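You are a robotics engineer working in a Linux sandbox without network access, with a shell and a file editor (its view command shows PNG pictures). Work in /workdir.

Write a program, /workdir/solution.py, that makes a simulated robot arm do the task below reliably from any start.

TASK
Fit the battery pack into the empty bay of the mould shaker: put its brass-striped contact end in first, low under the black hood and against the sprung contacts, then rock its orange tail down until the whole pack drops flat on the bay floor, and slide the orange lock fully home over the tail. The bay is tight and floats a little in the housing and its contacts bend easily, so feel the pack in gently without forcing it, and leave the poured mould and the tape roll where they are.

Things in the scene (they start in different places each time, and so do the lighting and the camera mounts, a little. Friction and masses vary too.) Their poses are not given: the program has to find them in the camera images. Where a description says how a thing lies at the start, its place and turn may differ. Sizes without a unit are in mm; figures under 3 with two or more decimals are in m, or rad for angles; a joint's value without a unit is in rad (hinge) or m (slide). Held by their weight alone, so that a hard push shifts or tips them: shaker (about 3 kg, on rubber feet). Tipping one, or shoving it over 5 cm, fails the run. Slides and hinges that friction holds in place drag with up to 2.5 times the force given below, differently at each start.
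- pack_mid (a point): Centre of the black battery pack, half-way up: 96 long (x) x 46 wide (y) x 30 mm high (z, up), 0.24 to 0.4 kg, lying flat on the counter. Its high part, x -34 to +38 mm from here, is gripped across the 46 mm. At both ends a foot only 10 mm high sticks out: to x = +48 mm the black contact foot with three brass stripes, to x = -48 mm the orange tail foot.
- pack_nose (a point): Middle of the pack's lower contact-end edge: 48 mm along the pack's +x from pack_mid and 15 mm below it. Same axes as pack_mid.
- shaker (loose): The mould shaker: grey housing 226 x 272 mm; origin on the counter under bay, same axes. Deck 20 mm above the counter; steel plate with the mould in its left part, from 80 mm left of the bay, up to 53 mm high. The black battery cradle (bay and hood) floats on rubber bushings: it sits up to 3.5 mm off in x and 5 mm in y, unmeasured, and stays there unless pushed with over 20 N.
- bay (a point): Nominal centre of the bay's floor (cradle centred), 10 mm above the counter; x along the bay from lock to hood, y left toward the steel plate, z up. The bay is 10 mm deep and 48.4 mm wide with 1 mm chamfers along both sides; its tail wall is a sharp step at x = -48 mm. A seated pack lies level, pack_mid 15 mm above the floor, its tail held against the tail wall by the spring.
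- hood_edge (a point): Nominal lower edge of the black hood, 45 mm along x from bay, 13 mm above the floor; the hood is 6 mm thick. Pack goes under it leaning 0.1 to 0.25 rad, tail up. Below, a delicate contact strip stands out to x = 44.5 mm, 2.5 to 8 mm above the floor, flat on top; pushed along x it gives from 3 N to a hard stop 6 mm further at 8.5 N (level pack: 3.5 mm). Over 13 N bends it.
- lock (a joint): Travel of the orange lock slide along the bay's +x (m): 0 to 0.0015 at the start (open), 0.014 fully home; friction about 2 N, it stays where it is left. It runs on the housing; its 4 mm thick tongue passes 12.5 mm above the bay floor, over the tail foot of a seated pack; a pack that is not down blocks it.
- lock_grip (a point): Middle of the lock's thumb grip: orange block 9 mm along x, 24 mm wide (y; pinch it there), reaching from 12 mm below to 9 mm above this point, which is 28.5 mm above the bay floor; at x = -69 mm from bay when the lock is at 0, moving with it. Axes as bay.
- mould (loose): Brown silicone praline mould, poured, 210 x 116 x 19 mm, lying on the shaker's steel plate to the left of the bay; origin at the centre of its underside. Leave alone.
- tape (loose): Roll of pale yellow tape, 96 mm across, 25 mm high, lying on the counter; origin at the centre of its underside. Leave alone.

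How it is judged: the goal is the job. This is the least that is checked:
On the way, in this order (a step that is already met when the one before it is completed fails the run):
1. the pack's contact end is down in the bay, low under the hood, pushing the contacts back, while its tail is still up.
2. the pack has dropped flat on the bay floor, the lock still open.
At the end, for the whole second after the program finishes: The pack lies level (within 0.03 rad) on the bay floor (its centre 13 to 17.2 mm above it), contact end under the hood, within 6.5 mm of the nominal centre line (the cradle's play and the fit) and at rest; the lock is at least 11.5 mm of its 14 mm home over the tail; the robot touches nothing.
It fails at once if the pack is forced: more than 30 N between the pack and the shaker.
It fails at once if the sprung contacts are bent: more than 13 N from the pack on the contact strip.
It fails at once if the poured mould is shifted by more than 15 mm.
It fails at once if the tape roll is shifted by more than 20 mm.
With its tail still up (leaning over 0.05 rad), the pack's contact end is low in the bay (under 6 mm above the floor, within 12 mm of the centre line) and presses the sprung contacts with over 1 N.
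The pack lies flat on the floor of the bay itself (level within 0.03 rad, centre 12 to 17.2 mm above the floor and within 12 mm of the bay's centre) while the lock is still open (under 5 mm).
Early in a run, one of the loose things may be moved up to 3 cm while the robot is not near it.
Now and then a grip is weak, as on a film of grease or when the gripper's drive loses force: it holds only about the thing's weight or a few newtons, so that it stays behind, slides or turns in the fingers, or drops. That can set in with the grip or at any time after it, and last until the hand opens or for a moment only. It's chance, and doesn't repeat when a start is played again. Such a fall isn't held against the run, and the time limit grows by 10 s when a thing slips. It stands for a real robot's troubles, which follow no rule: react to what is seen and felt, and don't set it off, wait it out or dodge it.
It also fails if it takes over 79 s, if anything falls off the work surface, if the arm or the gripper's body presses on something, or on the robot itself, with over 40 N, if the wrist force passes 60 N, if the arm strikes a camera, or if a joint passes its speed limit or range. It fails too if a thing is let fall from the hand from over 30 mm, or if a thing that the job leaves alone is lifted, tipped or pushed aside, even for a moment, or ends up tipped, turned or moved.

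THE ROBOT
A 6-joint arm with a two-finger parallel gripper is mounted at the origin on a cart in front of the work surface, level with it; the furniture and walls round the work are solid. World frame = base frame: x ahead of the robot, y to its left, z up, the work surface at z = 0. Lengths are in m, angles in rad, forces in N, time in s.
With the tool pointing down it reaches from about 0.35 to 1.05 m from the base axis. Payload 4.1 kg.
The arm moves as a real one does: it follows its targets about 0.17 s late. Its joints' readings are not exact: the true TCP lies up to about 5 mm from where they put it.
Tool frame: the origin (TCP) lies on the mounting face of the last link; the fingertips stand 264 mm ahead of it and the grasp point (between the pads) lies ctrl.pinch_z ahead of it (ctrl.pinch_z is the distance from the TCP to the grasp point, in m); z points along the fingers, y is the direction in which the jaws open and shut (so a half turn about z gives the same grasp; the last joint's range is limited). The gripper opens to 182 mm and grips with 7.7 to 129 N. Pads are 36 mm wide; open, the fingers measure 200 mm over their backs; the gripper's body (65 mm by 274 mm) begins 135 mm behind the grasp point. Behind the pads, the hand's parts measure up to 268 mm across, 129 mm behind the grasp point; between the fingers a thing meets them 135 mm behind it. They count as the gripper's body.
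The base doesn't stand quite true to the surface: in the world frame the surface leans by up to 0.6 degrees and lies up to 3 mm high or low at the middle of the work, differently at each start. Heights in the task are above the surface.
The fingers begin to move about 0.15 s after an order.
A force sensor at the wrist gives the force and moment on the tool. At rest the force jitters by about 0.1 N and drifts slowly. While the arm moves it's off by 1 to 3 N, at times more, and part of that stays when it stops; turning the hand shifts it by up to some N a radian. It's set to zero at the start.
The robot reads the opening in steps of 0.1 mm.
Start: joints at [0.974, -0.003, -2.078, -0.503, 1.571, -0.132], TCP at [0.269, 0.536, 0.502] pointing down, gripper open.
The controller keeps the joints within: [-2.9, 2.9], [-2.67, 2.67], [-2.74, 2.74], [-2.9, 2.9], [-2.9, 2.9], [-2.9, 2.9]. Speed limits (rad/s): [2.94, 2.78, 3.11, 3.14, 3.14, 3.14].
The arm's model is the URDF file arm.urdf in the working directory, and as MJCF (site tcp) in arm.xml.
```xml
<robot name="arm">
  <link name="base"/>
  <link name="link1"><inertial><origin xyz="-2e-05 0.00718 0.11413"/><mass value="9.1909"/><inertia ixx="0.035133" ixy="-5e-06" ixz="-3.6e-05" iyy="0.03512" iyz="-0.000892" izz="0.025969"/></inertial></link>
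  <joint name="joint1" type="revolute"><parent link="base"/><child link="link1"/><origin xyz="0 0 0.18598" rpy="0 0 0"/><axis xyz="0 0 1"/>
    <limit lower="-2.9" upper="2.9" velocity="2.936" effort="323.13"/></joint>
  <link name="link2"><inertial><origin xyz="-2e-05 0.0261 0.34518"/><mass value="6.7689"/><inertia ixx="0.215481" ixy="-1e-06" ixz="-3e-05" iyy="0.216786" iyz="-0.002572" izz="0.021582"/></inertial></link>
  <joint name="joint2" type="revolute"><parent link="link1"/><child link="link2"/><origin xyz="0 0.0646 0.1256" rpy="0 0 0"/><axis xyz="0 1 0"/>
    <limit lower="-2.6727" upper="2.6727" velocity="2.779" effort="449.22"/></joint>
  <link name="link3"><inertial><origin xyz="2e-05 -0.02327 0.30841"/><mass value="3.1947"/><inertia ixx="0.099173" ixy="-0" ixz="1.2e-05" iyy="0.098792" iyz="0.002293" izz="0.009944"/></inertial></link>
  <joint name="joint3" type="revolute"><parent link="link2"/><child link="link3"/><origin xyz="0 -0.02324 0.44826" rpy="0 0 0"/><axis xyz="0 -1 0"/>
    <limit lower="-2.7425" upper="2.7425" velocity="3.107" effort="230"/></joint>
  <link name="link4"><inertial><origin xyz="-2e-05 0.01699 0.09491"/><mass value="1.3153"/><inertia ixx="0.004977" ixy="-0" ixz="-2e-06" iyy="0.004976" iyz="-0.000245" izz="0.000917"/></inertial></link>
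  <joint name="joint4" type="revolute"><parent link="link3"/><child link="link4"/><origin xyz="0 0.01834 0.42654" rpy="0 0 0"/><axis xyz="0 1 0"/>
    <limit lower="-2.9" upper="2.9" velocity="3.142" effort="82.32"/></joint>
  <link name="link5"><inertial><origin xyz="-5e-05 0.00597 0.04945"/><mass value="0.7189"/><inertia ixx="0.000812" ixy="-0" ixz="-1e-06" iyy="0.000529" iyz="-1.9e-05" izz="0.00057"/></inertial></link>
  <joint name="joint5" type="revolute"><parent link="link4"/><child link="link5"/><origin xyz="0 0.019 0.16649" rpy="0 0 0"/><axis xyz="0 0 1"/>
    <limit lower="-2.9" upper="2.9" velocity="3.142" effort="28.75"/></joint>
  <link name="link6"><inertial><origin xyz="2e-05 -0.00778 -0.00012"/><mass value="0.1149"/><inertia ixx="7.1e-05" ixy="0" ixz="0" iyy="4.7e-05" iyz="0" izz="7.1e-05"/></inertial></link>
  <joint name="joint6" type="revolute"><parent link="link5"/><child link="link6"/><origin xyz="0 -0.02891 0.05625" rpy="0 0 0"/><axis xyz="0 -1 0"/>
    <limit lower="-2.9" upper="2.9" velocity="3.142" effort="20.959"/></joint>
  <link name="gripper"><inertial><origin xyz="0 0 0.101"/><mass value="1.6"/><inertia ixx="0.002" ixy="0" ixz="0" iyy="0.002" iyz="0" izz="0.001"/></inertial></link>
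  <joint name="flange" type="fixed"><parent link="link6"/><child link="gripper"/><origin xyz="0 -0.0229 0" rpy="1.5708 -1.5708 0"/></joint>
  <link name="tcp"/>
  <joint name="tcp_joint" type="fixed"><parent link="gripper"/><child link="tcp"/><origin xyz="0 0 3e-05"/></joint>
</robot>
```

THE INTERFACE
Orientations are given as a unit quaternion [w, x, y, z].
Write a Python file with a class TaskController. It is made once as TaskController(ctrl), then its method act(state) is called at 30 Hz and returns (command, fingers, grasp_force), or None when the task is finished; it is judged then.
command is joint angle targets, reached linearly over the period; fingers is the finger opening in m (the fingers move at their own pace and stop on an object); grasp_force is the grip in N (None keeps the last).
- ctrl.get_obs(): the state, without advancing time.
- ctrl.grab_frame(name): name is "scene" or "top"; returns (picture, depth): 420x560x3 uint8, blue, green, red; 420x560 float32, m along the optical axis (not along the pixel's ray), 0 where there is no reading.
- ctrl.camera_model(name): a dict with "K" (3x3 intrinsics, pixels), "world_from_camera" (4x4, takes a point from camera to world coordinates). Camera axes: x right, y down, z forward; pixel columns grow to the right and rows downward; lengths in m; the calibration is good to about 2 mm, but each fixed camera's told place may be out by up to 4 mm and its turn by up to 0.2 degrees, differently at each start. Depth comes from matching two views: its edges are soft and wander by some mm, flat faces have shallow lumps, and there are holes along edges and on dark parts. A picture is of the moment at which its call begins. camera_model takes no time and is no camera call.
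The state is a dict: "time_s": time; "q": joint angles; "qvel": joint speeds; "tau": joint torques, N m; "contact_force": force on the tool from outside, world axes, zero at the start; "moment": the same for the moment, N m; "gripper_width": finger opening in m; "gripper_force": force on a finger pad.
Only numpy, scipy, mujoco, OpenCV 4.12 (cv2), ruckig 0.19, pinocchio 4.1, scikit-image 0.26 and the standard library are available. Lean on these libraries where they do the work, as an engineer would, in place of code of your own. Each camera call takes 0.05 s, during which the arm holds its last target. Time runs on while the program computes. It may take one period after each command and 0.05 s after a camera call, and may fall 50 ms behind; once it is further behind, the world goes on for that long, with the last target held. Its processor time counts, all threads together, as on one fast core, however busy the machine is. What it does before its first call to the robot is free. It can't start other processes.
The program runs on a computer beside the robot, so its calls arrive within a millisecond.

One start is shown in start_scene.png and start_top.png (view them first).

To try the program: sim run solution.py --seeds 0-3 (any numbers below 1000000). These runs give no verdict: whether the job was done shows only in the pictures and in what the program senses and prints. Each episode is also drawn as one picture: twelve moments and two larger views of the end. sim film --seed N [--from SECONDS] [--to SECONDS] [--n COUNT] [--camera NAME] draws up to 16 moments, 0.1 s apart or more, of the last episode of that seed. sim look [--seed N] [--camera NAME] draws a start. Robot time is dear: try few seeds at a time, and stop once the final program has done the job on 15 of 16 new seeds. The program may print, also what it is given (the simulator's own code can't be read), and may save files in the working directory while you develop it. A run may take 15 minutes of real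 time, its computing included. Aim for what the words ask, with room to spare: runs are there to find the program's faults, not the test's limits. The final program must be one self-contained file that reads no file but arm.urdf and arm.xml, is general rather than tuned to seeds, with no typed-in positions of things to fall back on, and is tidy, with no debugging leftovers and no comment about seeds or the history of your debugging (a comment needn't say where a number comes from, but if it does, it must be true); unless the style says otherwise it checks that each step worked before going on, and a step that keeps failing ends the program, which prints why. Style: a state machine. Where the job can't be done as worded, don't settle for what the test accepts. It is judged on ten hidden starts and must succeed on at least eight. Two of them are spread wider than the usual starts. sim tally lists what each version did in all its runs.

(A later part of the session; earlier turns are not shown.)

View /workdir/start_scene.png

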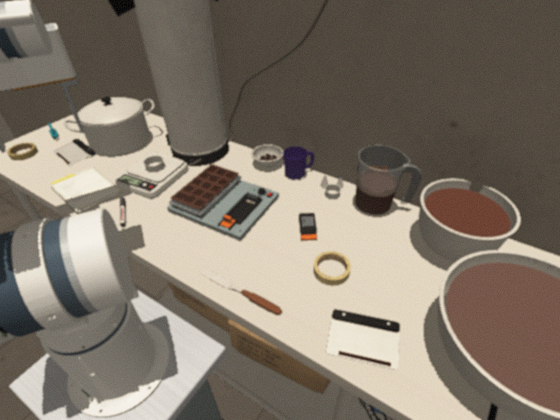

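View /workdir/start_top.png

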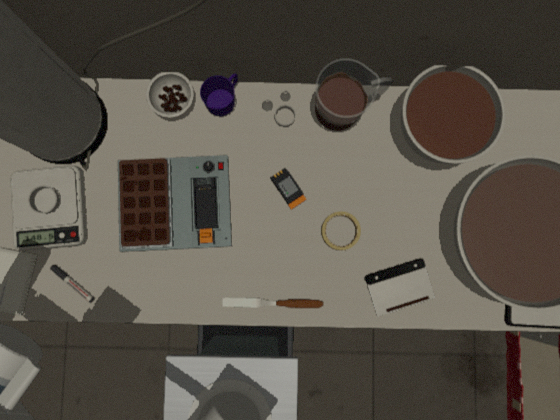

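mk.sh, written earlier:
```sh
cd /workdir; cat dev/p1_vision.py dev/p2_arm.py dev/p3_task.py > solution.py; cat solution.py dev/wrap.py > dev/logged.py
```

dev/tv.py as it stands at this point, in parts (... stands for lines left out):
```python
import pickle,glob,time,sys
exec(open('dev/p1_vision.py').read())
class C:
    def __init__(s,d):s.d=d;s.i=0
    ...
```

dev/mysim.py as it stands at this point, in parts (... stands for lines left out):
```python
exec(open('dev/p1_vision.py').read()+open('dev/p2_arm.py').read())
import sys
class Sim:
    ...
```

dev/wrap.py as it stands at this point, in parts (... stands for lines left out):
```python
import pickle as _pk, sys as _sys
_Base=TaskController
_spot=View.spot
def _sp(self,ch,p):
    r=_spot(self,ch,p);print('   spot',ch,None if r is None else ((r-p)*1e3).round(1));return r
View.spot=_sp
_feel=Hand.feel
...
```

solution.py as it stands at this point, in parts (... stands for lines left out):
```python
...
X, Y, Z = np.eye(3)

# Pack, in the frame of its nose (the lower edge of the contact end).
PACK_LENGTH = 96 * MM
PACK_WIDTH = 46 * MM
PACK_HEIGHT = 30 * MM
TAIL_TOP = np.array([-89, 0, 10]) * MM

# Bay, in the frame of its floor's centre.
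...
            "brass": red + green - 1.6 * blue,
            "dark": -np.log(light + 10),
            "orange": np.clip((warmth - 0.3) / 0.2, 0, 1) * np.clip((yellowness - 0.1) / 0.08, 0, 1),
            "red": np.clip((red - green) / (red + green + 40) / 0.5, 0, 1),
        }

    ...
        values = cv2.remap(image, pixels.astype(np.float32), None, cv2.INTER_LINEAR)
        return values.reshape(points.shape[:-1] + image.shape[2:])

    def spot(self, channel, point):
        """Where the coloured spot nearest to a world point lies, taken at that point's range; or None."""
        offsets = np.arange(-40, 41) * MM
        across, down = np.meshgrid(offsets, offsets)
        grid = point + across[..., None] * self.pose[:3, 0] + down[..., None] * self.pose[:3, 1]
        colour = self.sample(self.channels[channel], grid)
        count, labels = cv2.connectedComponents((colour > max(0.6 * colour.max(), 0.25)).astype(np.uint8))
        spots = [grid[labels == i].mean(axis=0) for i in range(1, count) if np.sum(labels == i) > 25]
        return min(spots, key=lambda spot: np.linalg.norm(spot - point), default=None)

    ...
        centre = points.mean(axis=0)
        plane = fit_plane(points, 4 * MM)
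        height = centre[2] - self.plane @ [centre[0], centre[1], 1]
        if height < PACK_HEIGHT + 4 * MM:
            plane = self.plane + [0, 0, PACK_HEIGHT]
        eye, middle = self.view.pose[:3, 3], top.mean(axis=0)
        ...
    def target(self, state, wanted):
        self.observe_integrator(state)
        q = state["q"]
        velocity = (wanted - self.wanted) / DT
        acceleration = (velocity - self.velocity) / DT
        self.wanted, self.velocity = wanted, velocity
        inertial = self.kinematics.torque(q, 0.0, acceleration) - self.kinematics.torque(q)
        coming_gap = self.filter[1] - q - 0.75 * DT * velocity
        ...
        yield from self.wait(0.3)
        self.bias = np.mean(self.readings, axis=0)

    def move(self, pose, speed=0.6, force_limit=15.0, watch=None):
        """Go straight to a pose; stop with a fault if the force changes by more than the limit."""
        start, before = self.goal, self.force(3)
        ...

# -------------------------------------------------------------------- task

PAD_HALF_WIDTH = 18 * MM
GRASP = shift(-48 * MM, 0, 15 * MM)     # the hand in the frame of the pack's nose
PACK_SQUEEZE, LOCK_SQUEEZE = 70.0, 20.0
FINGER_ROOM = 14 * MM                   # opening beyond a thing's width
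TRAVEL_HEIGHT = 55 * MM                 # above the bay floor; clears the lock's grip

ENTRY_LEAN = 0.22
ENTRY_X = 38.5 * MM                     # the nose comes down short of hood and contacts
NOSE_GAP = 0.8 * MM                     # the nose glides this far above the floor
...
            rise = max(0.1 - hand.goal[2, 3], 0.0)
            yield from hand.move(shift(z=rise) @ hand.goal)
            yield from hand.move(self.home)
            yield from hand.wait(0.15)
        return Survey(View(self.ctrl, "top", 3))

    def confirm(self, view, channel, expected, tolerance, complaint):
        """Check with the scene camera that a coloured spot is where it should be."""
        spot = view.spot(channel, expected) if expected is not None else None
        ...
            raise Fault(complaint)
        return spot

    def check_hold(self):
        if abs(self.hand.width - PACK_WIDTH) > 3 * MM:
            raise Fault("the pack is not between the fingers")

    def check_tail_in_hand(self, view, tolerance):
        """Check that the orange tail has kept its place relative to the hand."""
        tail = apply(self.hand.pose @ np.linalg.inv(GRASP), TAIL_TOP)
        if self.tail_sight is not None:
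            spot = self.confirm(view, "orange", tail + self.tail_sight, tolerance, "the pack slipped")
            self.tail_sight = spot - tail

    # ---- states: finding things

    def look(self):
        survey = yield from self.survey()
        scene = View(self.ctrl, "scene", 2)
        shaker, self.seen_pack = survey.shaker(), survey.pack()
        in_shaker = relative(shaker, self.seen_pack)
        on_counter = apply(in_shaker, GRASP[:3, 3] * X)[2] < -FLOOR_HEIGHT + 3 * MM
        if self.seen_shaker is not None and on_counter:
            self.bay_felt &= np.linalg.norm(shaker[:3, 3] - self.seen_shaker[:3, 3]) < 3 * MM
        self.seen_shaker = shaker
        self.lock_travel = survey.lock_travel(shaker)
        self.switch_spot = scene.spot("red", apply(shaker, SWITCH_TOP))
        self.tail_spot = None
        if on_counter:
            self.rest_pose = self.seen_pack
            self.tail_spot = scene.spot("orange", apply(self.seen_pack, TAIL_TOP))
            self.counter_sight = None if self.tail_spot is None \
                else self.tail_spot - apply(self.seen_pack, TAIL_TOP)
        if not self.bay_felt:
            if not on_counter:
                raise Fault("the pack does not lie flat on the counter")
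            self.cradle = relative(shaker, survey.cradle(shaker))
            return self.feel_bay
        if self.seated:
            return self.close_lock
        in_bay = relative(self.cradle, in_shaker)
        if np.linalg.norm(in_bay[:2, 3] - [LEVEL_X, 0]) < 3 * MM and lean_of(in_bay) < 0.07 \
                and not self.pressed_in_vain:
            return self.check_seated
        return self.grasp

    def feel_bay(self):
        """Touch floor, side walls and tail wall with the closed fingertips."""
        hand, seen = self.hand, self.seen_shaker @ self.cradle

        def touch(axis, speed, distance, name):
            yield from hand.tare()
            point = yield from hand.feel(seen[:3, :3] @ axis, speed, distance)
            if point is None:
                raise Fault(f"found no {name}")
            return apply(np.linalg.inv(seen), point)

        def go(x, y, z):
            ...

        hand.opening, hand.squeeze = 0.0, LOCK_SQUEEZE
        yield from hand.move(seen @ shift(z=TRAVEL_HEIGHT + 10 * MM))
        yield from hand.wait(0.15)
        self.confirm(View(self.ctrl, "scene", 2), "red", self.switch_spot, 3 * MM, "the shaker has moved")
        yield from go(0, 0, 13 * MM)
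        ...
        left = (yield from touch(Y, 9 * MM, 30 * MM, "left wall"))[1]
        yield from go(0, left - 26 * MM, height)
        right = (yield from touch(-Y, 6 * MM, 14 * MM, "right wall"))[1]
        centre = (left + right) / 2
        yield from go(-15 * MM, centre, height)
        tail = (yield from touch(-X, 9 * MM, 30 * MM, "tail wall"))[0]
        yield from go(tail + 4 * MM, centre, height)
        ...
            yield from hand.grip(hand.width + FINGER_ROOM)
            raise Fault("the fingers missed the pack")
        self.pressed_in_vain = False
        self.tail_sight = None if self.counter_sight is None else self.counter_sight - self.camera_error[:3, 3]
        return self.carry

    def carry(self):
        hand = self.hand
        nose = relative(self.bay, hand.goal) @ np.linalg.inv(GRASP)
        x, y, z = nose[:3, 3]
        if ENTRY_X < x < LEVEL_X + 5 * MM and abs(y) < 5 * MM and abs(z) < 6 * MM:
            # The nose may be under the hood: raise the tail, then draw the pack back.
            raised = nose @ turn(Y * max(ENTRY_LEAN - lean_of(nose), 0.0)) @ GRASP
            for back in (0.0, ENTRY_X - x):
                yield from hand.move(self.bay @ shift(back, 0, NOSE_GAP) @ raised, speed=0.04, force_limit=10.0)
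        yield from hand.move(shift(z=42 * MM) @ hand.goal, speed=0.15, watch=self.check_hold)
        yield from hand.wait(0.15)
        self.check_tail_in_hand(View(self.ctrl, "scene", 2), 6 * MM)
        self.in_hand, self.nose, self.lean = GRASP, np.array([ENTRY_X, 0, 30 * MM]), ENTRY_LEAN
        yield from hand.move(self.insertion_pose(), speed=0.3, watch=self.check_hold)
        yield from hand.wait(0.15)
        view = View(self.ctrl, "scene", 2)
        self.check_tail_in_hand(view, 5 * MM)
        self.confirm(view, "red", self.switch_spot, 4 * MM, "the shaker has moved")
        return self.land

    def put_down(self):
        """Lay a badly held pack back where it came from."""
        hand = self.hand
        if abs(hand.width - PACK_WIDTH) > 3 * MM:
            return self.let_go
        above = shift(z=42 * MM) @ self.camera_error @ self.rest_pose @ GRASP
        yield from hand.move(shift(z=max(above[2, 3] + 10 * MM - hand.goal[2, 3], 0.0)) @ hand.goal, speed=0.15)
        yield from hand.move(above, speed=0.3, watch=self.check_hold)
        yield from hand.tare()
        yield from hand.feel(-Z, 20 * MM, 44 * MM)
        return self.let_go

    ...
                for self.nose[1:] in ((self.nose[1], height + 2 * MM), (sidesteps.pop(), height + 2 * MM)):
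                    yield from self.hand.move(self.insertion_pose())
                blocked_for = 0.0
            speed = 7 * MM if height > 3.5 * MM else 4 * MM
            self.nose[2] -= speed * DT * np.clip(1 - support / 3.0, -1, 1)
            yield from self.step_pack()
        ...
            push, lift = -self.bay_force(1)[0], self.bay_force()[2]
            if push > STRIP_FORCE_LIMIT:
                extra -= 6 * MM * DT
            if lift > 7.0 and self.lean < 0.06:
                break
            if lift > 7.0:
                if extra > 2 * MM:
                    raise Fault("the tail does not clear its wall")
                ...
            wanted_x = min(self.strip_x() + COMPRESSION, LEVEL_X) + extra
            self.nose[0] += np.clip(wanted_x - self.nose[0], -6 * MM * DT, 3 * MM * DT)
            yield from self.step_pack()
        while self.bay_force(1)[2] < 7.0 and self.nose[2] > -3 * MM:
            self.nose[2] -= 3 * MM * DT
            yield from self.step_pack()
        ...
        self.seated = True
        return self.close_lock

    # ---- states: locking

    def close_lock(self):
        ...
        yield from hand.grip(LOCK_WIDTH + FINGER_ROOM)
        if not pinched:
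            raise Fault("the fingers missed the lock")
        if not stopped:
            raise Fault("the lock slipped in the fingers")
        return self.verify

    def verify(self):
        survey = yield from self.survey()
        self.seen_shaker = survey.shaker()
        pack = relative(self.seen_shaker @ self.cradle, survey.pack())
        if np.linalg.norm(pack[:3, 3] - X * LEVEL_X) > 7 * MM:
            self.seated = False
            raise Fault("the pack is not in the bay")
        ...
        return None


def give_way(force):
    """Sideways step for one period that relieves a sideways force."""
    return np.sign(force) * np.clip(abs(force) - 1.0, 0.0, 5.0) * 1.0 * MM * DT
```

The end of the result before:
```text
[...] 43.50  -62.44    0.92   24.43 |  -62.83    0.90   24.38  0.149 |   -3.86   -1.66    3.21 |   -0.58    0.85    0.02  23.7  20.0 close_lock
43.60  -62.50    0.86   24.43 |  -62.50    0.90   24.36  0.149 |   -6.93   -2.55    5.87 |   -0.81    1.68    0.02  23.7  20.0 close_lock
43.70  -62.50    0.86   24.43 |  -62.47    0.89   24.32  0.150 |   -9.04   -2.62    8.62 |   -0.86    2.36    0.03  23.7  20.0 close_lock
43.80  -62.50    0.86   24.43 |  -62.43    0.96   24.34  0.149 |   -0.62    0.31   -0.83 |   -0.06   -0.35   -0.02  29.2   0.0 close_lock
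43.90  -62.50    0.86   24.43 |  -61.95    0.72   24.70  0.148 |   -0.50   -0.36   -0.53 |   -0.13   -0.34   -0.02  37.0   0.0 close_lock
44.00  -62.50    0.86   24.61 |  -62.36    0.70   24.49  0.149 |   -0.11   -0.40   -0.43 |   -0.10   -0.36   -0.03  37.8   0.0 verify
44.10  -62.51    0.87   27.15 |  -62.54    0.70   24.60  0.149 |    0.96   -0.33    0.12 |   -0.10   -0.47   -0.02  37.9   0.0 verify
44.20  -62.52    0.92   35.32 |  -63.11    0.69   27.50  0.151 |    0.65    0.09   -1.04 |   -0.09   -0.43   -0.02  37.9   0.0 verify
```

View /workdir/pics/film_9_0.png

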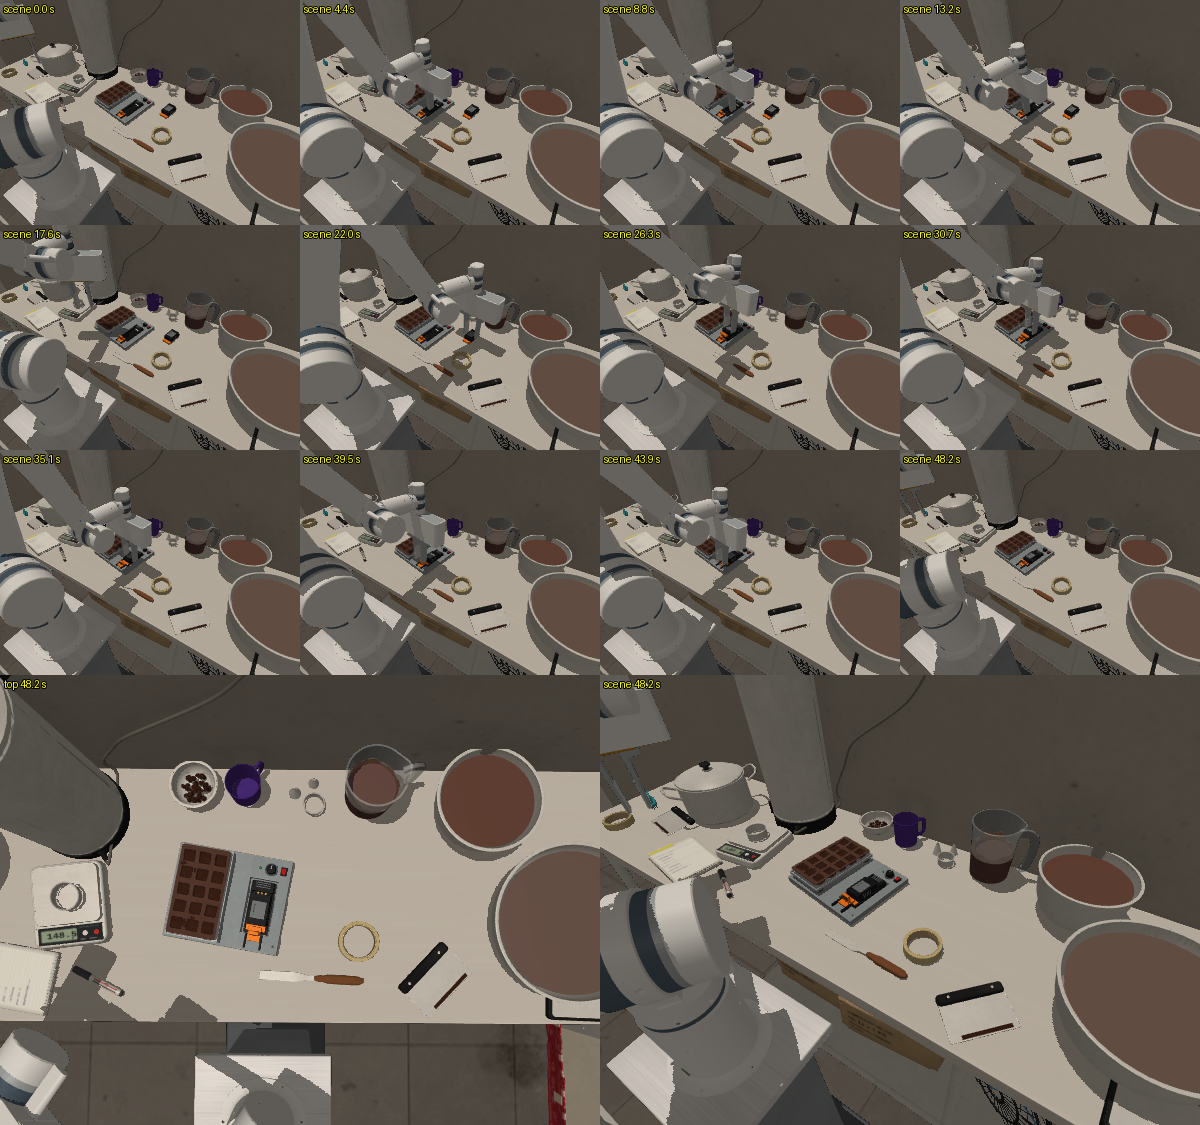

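```bash
cd /workdir; cat > dev/fr.py <<'E'
import pickle,sys,cv2,numpy as np
fr,m=pickle.load(open('data/fr_%s.pkl'%sys.argv[1],'rb'));cam=sys.argv[2];seen={}
for n,t,f in fr:
    if n==cam:seen[t]=f
O=[]
for t,(I,D) in seen.items():
    sl=(slice(150,290),slice(190,390)) if cam=='scene' else (slice(120,260),slice(170,370))
    a=cv2.resize(I[sl],None,fx=3,fy=3,interpolation=cv2.INTER_CUBIC);cv2.putText(a,'%.1f'%t,(5,20),0,.7,(0,255,255),2);O.append(a)
while len(O)%3:O.append(O[0]*0)
cv2.imwrite('pics/f.png',np.vstack([np.hstack(O[i:i+3]) for i in range(0,len(O),3)]))
E
python dev/fr.py 400673 scene
```

View /workdir/pics/f.png

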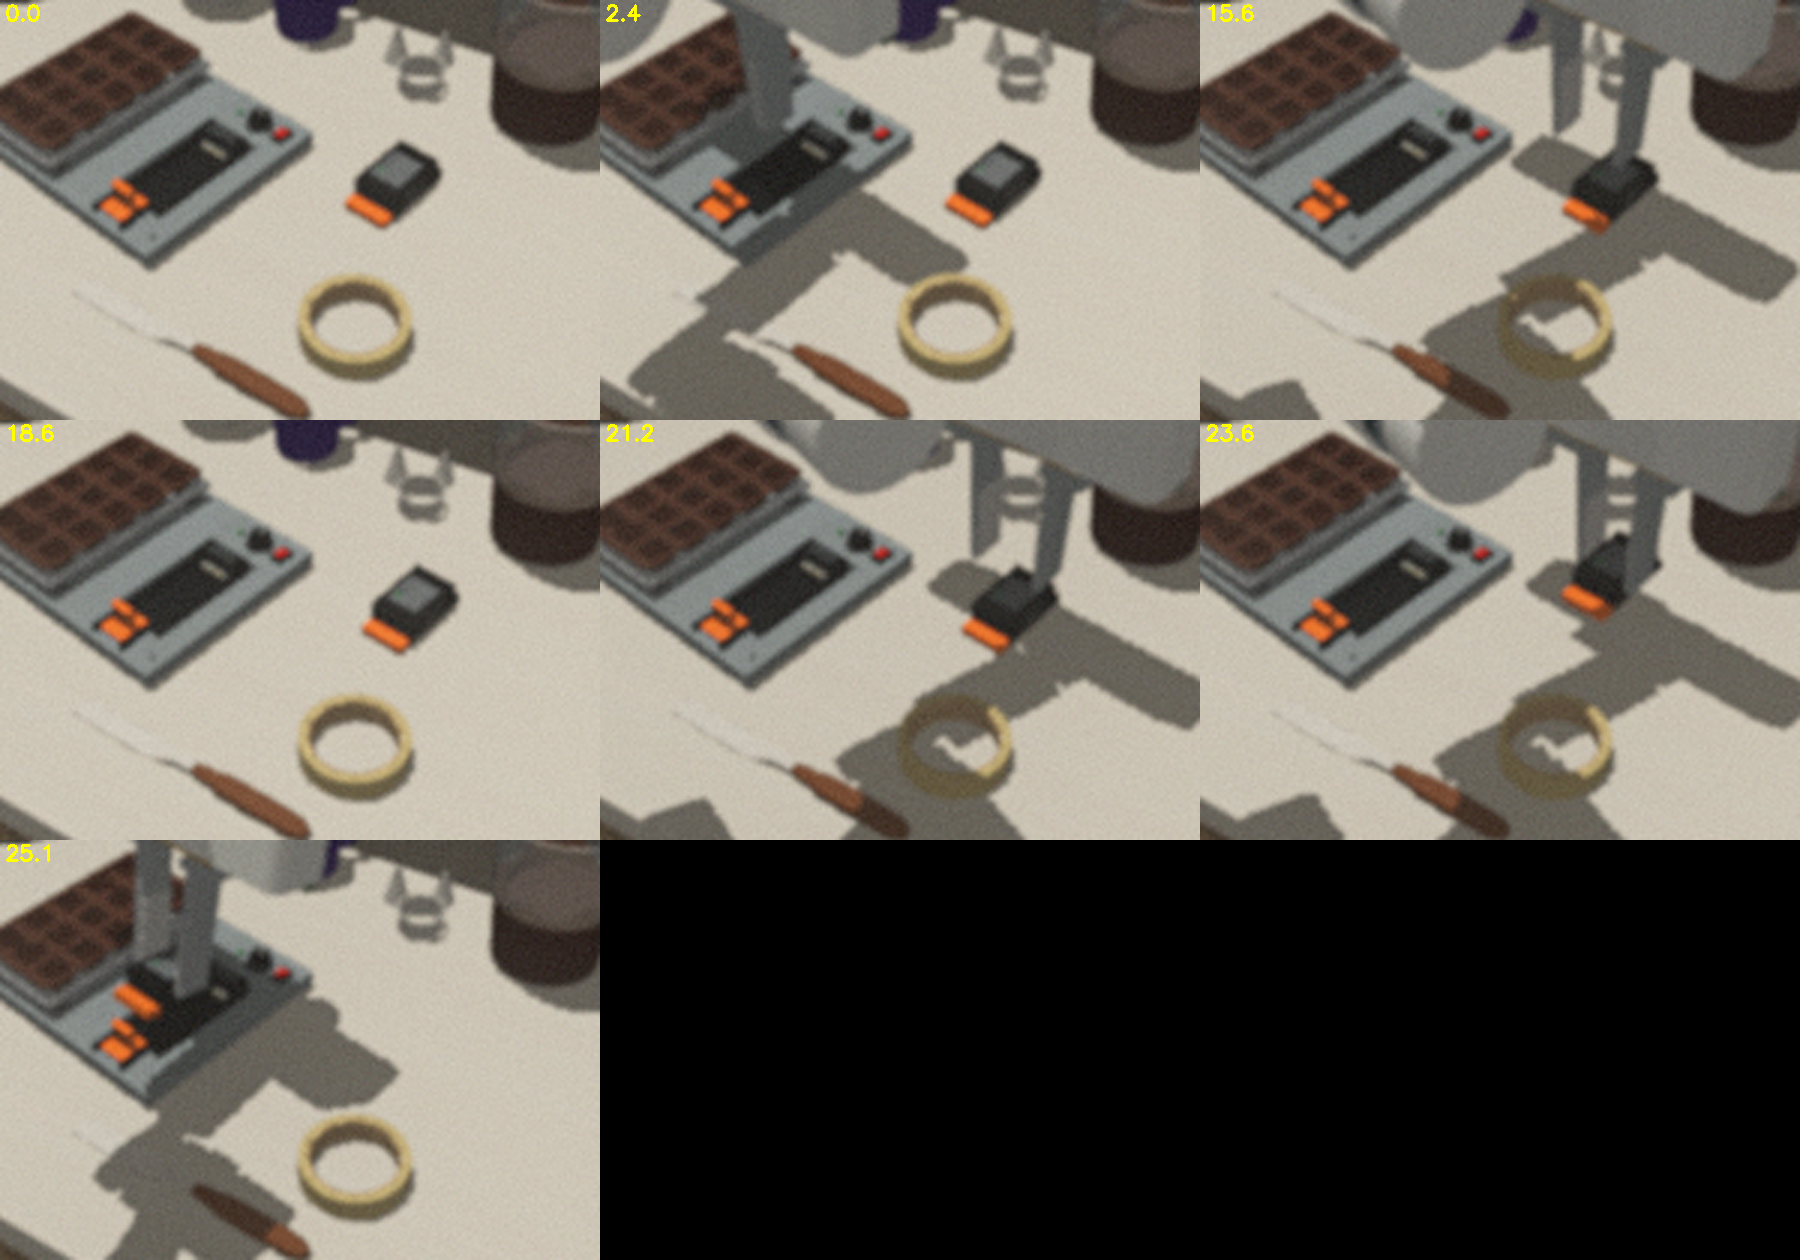

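```bash
cd /workdir; python - <<'E'
def sub(f,pairs):
    s=open(f).read()
    for a,b in pairs:
        assert s.count(a)==1,(f,a,s.count(a))
        s=s.replace(a,b)
    open(f,'w').write(s)
sub('dev/p1_vision.py',[
('''"red": np.clip((red - green) / (red + green + 40) / 0.5, 0, 1),''','''"red": np.clip((red - green) / (red + green + 10), 0, 0.6),'''),
('def spot(self, channel, point):','def spot(self, point):'),
('Where the coloured spot nearest to a world point lies, taken at that point\'s range; or None.','Where the red or orange spot nearest to a world point lies, at that point\'s range; or None.'),
('''        colour = self.sample(self.channels[channel], grid)
        count, labels = cv2.connectedComponents((colour > max(0.6 * colour.max(), 0.25)).astype(np.uint8))
''','''        colour = cv2.GaussianBlur(self.sample(self.channels["red"], grid), (0, 0), 1.5)
        colour -= np.median(colour)
        count, labels = cv2.connectedComponents((colour > max(0.5 * colour.max(), 0.08)).astype(np.uint8))
'''),
('PACK_HEIGHT + 4 * MM','PACK_HEIGHT + 5 * MM'),
('''        pixels = np.atleast_3d(pixels[..., :2] / pixels[..., 2:]) if points.ndim == 3 \\
            else (pixels[:, :2] / pixels[:, 2:])[None]
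''','''        pixels = (pixels[..., :2] / pixels[..., 2:]).reshape(-1, points.shape[-2], 2)
'''),
('PACK_LENGTH = 96 * MM\n',''),
('TAIL_TOP =','PACK_UNDERSIDE = np.array([-48, 0, 0]) * MM\nTAIL_TOP ='),
])
sub('dev/p2_arm.py',[
('''        velocity = (wanted - self.wanted) / DT
        acceleration = (velocity - self.velocity) / DT
''','''        acceleration = np.clip(((wanted - self.wanted) / DT - self.velocity) / DT, -10.0, 10.0)
        velocity = self.velocity + acceleration * DT
'''),
(', watch=None',''),
('''            if watch:
                watch()
''',''),
])
s=open('dev/p3_task.py').read()
def between(s,a,b,new):
    i=s.index(a);j=s.index(b,i);return s[:i]+new+s[j:]
s=between(s,'    def confirm(','    def check_hold','''    def glance(self):
        """Let the hand settle and take a view from the scene camera."""
        yield from self.hand.wait(0.15)
        return View(self.ctrl, "scene", 2)

''')
s=between(s,'    def check_tail_in_hand','    def feel_bay','''    def check_tail_in_hand(self, view, tolerance):
        """Check that the orange tail has kept its place relative to the hand."""
        self.check_hold()
        if self.tail_sight is not None:
            tail = apply(self.hand.pose @ np.linalg.inv(GRASP), TAIL_TOP)
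            self.tail_sight = confirm_spot(view, tail + self.tail_sight, tolerance, "the pack slipped") - tail

    # ---- states: finding things

    def look(self):
        """Find shaker and pack, and choose where to take up the job."""
        survey = yield from self.survey()
        scene = View(self.ctrl, "scene", 2)
        shaker, self.seen_pack = survey.shaker(), survey.pack()
        moved = self.seen_shaker is None or np.linalg.norm((shaker - self.seen_shaker)[:3, 3]) > 3 * MM
        self.seen_shaker = shaker
        self.lock_travel = survey.lock_travel(shaker)
        self.switch_spot = scene.spot(apply(shaker, SWITCH_TOP))
        self.tail_spot = None

        x, y, _ = apply(relative(shaker, self.seen_pack), PACK_UNDERSIDE)
        if not (-115 * MM < x < 145 * MM and -75 * MM < y < 230 * MM):
            self.rest_pose, self.seated = self.seen_pack, False
            tail = apply(self.seen_pack, TAIL_TOP)
            self.tail_spot = scene.spot(tail)
            self.scene_error = None if self.tail_spot is None else self.tail_spot - tail
            if moved or not self.bay_felt:
                self.cradle, self.bay_felt = relative(shaker, survey.cradle(shaker)), False
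                return self.feel_bay
            return self.grasp
        if not self.bay_felt:
            raise Fault("the pack lies on the shaker, in the way of feeling the bay")
        return self.close_lock if self.seated else self.take_up_on_shaker()

    def take_up_on_shaker(self):
        """The next state for a pack that was left or dropped on the shaker."""
        seen_bay = self.seen_shaker @ self.cradle
        pack = relative(seen_bay, self.seen_pack)
        nose, middle = pack[:3, 3], apply(pack, PACK_UNDERSIDE)
        between_walls = max(abs(nose[1]), abs(middle[1])) < 3.5 * MM and abs(pack[2, 1]) < 0.1
        if between_walls and nose[0] > ENTRY_X - 5 * MM and middle[2] < 12 * MM:
            if middle[2] < 3 * MM and not self.pressed_in_vain:
                return self.check_seated
            # Its nose is on the floor and its tail on the tail wall or the lock's tongue.
            lean = np.clip((lean_of(pack) - middle[2] / PACK_UNDERSIDE[0]) / 2, 0.09, 0.18)
            self.seen_pack = seen_bay @ shift(nose[0], np.clip(middle[1], -MM, MM)) @ turn(Y * lean)
        return self.grasp

''')
s=between(s,'    def carry','    def put_down','''    def carry(self):
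        hand = self.hand
        nose = relative(self.bay, hand.goal) @ np.linalg.inv(GRASP)
        x, y, z = nose[:3, 3]
        if ENTRY_X < x < LEVEL_X + 5 * MM and abs(y) < 5 * MM and abs(z) < 6 * MM:
            # The nose may be under the hood: raise the tail, then draw the pack back.
            raised = nose @ turn(Y * max(ENTRY_LEAN - lean_of(nose), 0.0)) @ GRASP
            for back in (min(LEVEL_X - 2 * MM - x, 0.0), ENTRY_X - x):
                yield from hand.move(self.bay @ shift(back, 0, NOSE_GAP) @ raised, speed=0.04, force_limit=10.0)
        yield from hand.move(shift(z=LIFT) @ hand.goal, speed=0.15)
        self.check_tail_in_hand((yield from self.glance()), 6 * MM)
        self.in_hand, self.nose, self.lean = GRASP, np.array([ENTRY_X, 0, 30 * MM]), ENTRY_LEAN
        yield from hand.move(self.insertion_pose(), speed=0.25)
        view = yield from self.glance()
        self.check_tail_in_hand(view, 5 * MM)
        confirm_spot(view, self.switch_spot, 4 * MM, "the shaker has moved")
        return self.land

''')
s=between(s,'        while self.bay_force(1)[2] < 7.0','    # ---- states: locking','''        while self.bay_force(1)[2] < 4.0 and self.nose[2] > -3 * MM:
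            self.nose[2] -= 3 * MM * DT
            yield from self.step_pack()
        hand_height = relative(self.bay, self.hand.pose)[2, 3]
        self.seated = abs(hand_height - GRASP[2, 3]) < 1.2 * MM and -self.bay_force(6)[0] > 3.5
        return self.release

    def release(self):
        hand = self.hand
        yield from hand.grip(PACK_WIDTH + FINGER_ROOM)
        yield from hand.move(self.bay @ shift(-18 * MM, 0, PACK_HEIGHT + 12 * MM), speed=0.15)
        return self.close_lock if self.seated else self.check_seated

    def check_seated(self):
        """Press on the pack near its tail: that seats it and measures its height."""
        hand, bay = self.hand, self.bay
        above = bay @ shift(-18 * MM, 0, PACK_HEIGHT + 10 * MM)
        if hand.goal[2, 3] > above[2, 3] + 0.05:
            yield from hand.move(above @ shift(z=30 * MM))
        yield from hand.move(above, speed=0.08, force_limit=6.0)
        yield from hand.grip(0.0, LOCK_SQUEEZE)
        yield from hand.tare()
        touch = yield from hand.feel(-bay[:3, 2], 4 * MM, 14 * MM, threshold=5.0)
        yield from hand.move(above @ shift(z=4 * MM), speed=0.15, force_limit=25.0)
        if touch is None or abs(apply(np.linalg.inv(bay), touch)[2] - PACK_HEIGHT) > 1.8 * MM:
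            self.pressed_in_vain = True
            raise Fault("the pack does not lie on the bay floor")
        self.seated = True
        return self.close_lock

''')
open('dev/p3_task.py','w').write(s)
sub('dev/p3_task.py',[
('''        yield from hand.wait(0.15)
        self.confirm(View(self.ctrl, "scene", 2), "red", self.switch_spot, 3 * MM,''','''        confirm_spot((yield from self.glance()), self.switch_spot, 3 * MM,'''),
('''        yield from hand.wait(0.15)
        self.confirm(View(self.ctrl, "scene", 2), "orange", self.tail_spot, 3 * MM,''','''        confirm_spot((yield from self.glance()), self.tail_spot, 4 * MM,'''),
('None if self.counter_sight is None else self.counter_sight -','None if self.scene_error is None else self.scene_error -'),
('''        centre = (left + right) / 2
''','''        if abs(left - right + CLOSED_FINGERS - BAY_WIDTH) > 2.5 * MM:
            raise Fault("the walls felt are not those of the bay")
        centre = (left + right) / 2
'''),
('PAD_HALF_WIDTH = 18 * MM\n','PAD_HALF_WIDTH = 18 * MM\nCLOSED_FINGERS = 18 * MM                # thickness of both fingertips together\n'),
("clears the lock's grip\n","clears the lock's grip\nLIFT = 42 * MM                          # the carried pack clears tape, deck and hood\n"),
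('shift(z=42 * MM) @ self.camera_error','shift(z=LIFT) @ self.camera_error'),
('speed=0.3, watch=self.check_hold','speed=0.25'),
('20 * MM, 44 * MM','20 * MM, LIFT + 2 * MM'),
('speed = 7 * MM if','speed = 9 * MM if'),
('''            if lift > 7.0 and self.lean < 0.06:
                break
            if lift > 7.0:''','''            if lift > 5.0 and self.lean < 0.06:
                break
            if lift > 6.0:'''),
('''        if not stopped:
            raise Fault("the lock slipped in the fingers")
''','''        if not stopped:
            raise Fault("the lock slipped in the fingers")
        if left > 4 * MM:
            self.seated = False
            raise Fault("the lock is blocked")
'''),
('np.linalg.norm(pack[:3, 3] - X * LEVEL_X) > 7 * MM','np.linalg.norm(pack[:2, 3] - [LEVEL_X, 0]) > 5 * MM'),
('def give_way','''def confirm_spot(view, expected, tolerance, complaint):
    """Check that a coloured spot is still where it was seen, if it was; returns where it is."""
    if expected is None:
        return None
    spot = view.spot(expected)
    if spot is None or np.linalg.norm(spot - expected) > tolerance:
        raise Fault(complaint)
    return spot


def give_way'''),
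])
sub('dev/wrap.py',[("def _sp(self,ch,p):\n    r=_spot(self,ch,p);print('   spot',ch,","def _sp(self,p):\n    r=_spot(self,p);print('   spot',")])
E
sh dev/mk.sh; cat > dev/ts.py <<'E'
import pickle,glob
exec(open('solution.py').read())
class C:
    def __init__(s,fr,m):s.fr=list(fr);s.m=m
    def grab_frame(s,n):return s.fr.pop(0)
    def camera_model(s,n):return s.m[n]
fr,m=pickle.load(open('data/fr_400673.pkl','rb'));log,bay=pickle.load(open('data/run_400673.pkl','rb'))
G={}
for n,t,f in fr:G.setdefault((n,round(t,1)),[]).append(f)
sv=Survey(View(C(G['top',18.6],m),'top',3));sh=sv.shaker();p=sv.pack();ce=np.array([-4.6,-2.1,-2])*MM
for (n,t),f in G.items():
    if n=='scene':
        v=View(C(f,m),n,2);sw=apply(sh,SWITCH_TOP);tl=apply(p,TAIL_TOP)
        if t>23:tl=apply(min(log,key=lambda l:abs(l[0]['time_s']-t+.05))[2]@np.linalg.inv(GRASP),TAIL_TOP)-ce
        print(t,((v.spot(sw)-sw)*1e3).round(1),((v.spot(tl)-tl)*1e3).round(1))
for f in sorted(glob.glob('data/cap*')):
    d=pickle.load(open(f,'rb'));m={n:d[n+'_m'] for n in('top','scene')};sv=Survey(View(C(d['top'],m),'top',3));sh=sv.shaker();p=sv.pack()
    c=C(d['scene'],m)
    for i in range(2):
        v=View(c,'scene',2);sw=apply(sh,SWITCH_TOP);tl=apply(p,TAIL_TOP);print(f,((v.spot(sw)-sw)*1e3).round(1),((v.spot(tl)-tl)*1e3).round(1),v.sample(v.channels['red'],np.array([v.spot(sw),v.spot(tl)])).round(2))
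E
python dev/ts.py
```

```text
0.0 [-1.7  0.1 -1.3] [-8.3 12.9  0.3]
2.4 [-1.6  0.  -1.4] [-8.3 12.9  0.3]
15.6 [-1.6  0.1 -1.4] [-2.5 -2.2 -3.5]
18.6 [-1.6  0.  -1.3] [-2.5 -2.4 -3.5]
21.2 [-1.6  0.1 -1.3] [-2.3 -2.6 -3.5]
23.6 [-1.6  0.1 -1.3] [-3.3 -0.4 -3. ]
25.1 [-1.2 -0.2 -1.1] [-3.4 -2.2 -4.2]
data/cap_378516.pkl [3.2 2.2 4.3] [ 4.2 -1.   3.4] [0.59 0.3 ]
data/cap_378516.pkl [3.2 2.3 4.3] [ 4.  -0.8  3.3] [0.59 0.3 ]
data/cap_384761.pkl [-5.6  2.4 -3.5] [-4.8 -0.3 -4.4] [0.6  0.34]
data/cap_384761.pkl [-5.6  2.3 -3.5] [-4.8 -0.2 -4.3] [0.6  0.34]
data/cap_388963.pkl [-0.3  2.6  1.3] [0.  1.2 0.7] [0.6  0.37]
data/cap_388963.pkl [-0.1  2.6  1.4] [0.1 1.1 0.7] [0.6  0.38]
data/cap_400673.pkl [-1.7  0.1 -1.3] [-2.3 -2.1 -3.2] [0.55 0.31]
data/cap_400673.pkl [-1.6  0.1 -1.3] [-2.3 -2.2 -3.2] [0.55 0.32]
data/cap_412462.pkl [3.2 1.1 3.2] [ 2.7 -1.6  1.4] [0.6  0.28]
data/cap_412462.pkl [3.3 1.1 3.2] [ 2.7 -1.7  1.4] [0.59 0.28]
data/cap_413968.pkl [ 5.4 -4.6  2.1] [ 4.5 -6.2  0.4] [0.6  0.37]
data/cap_413968.pkl [ 5.4 -4.7  2. ] [ 4.4 -6.   0.4] [0.6  0.36]
```

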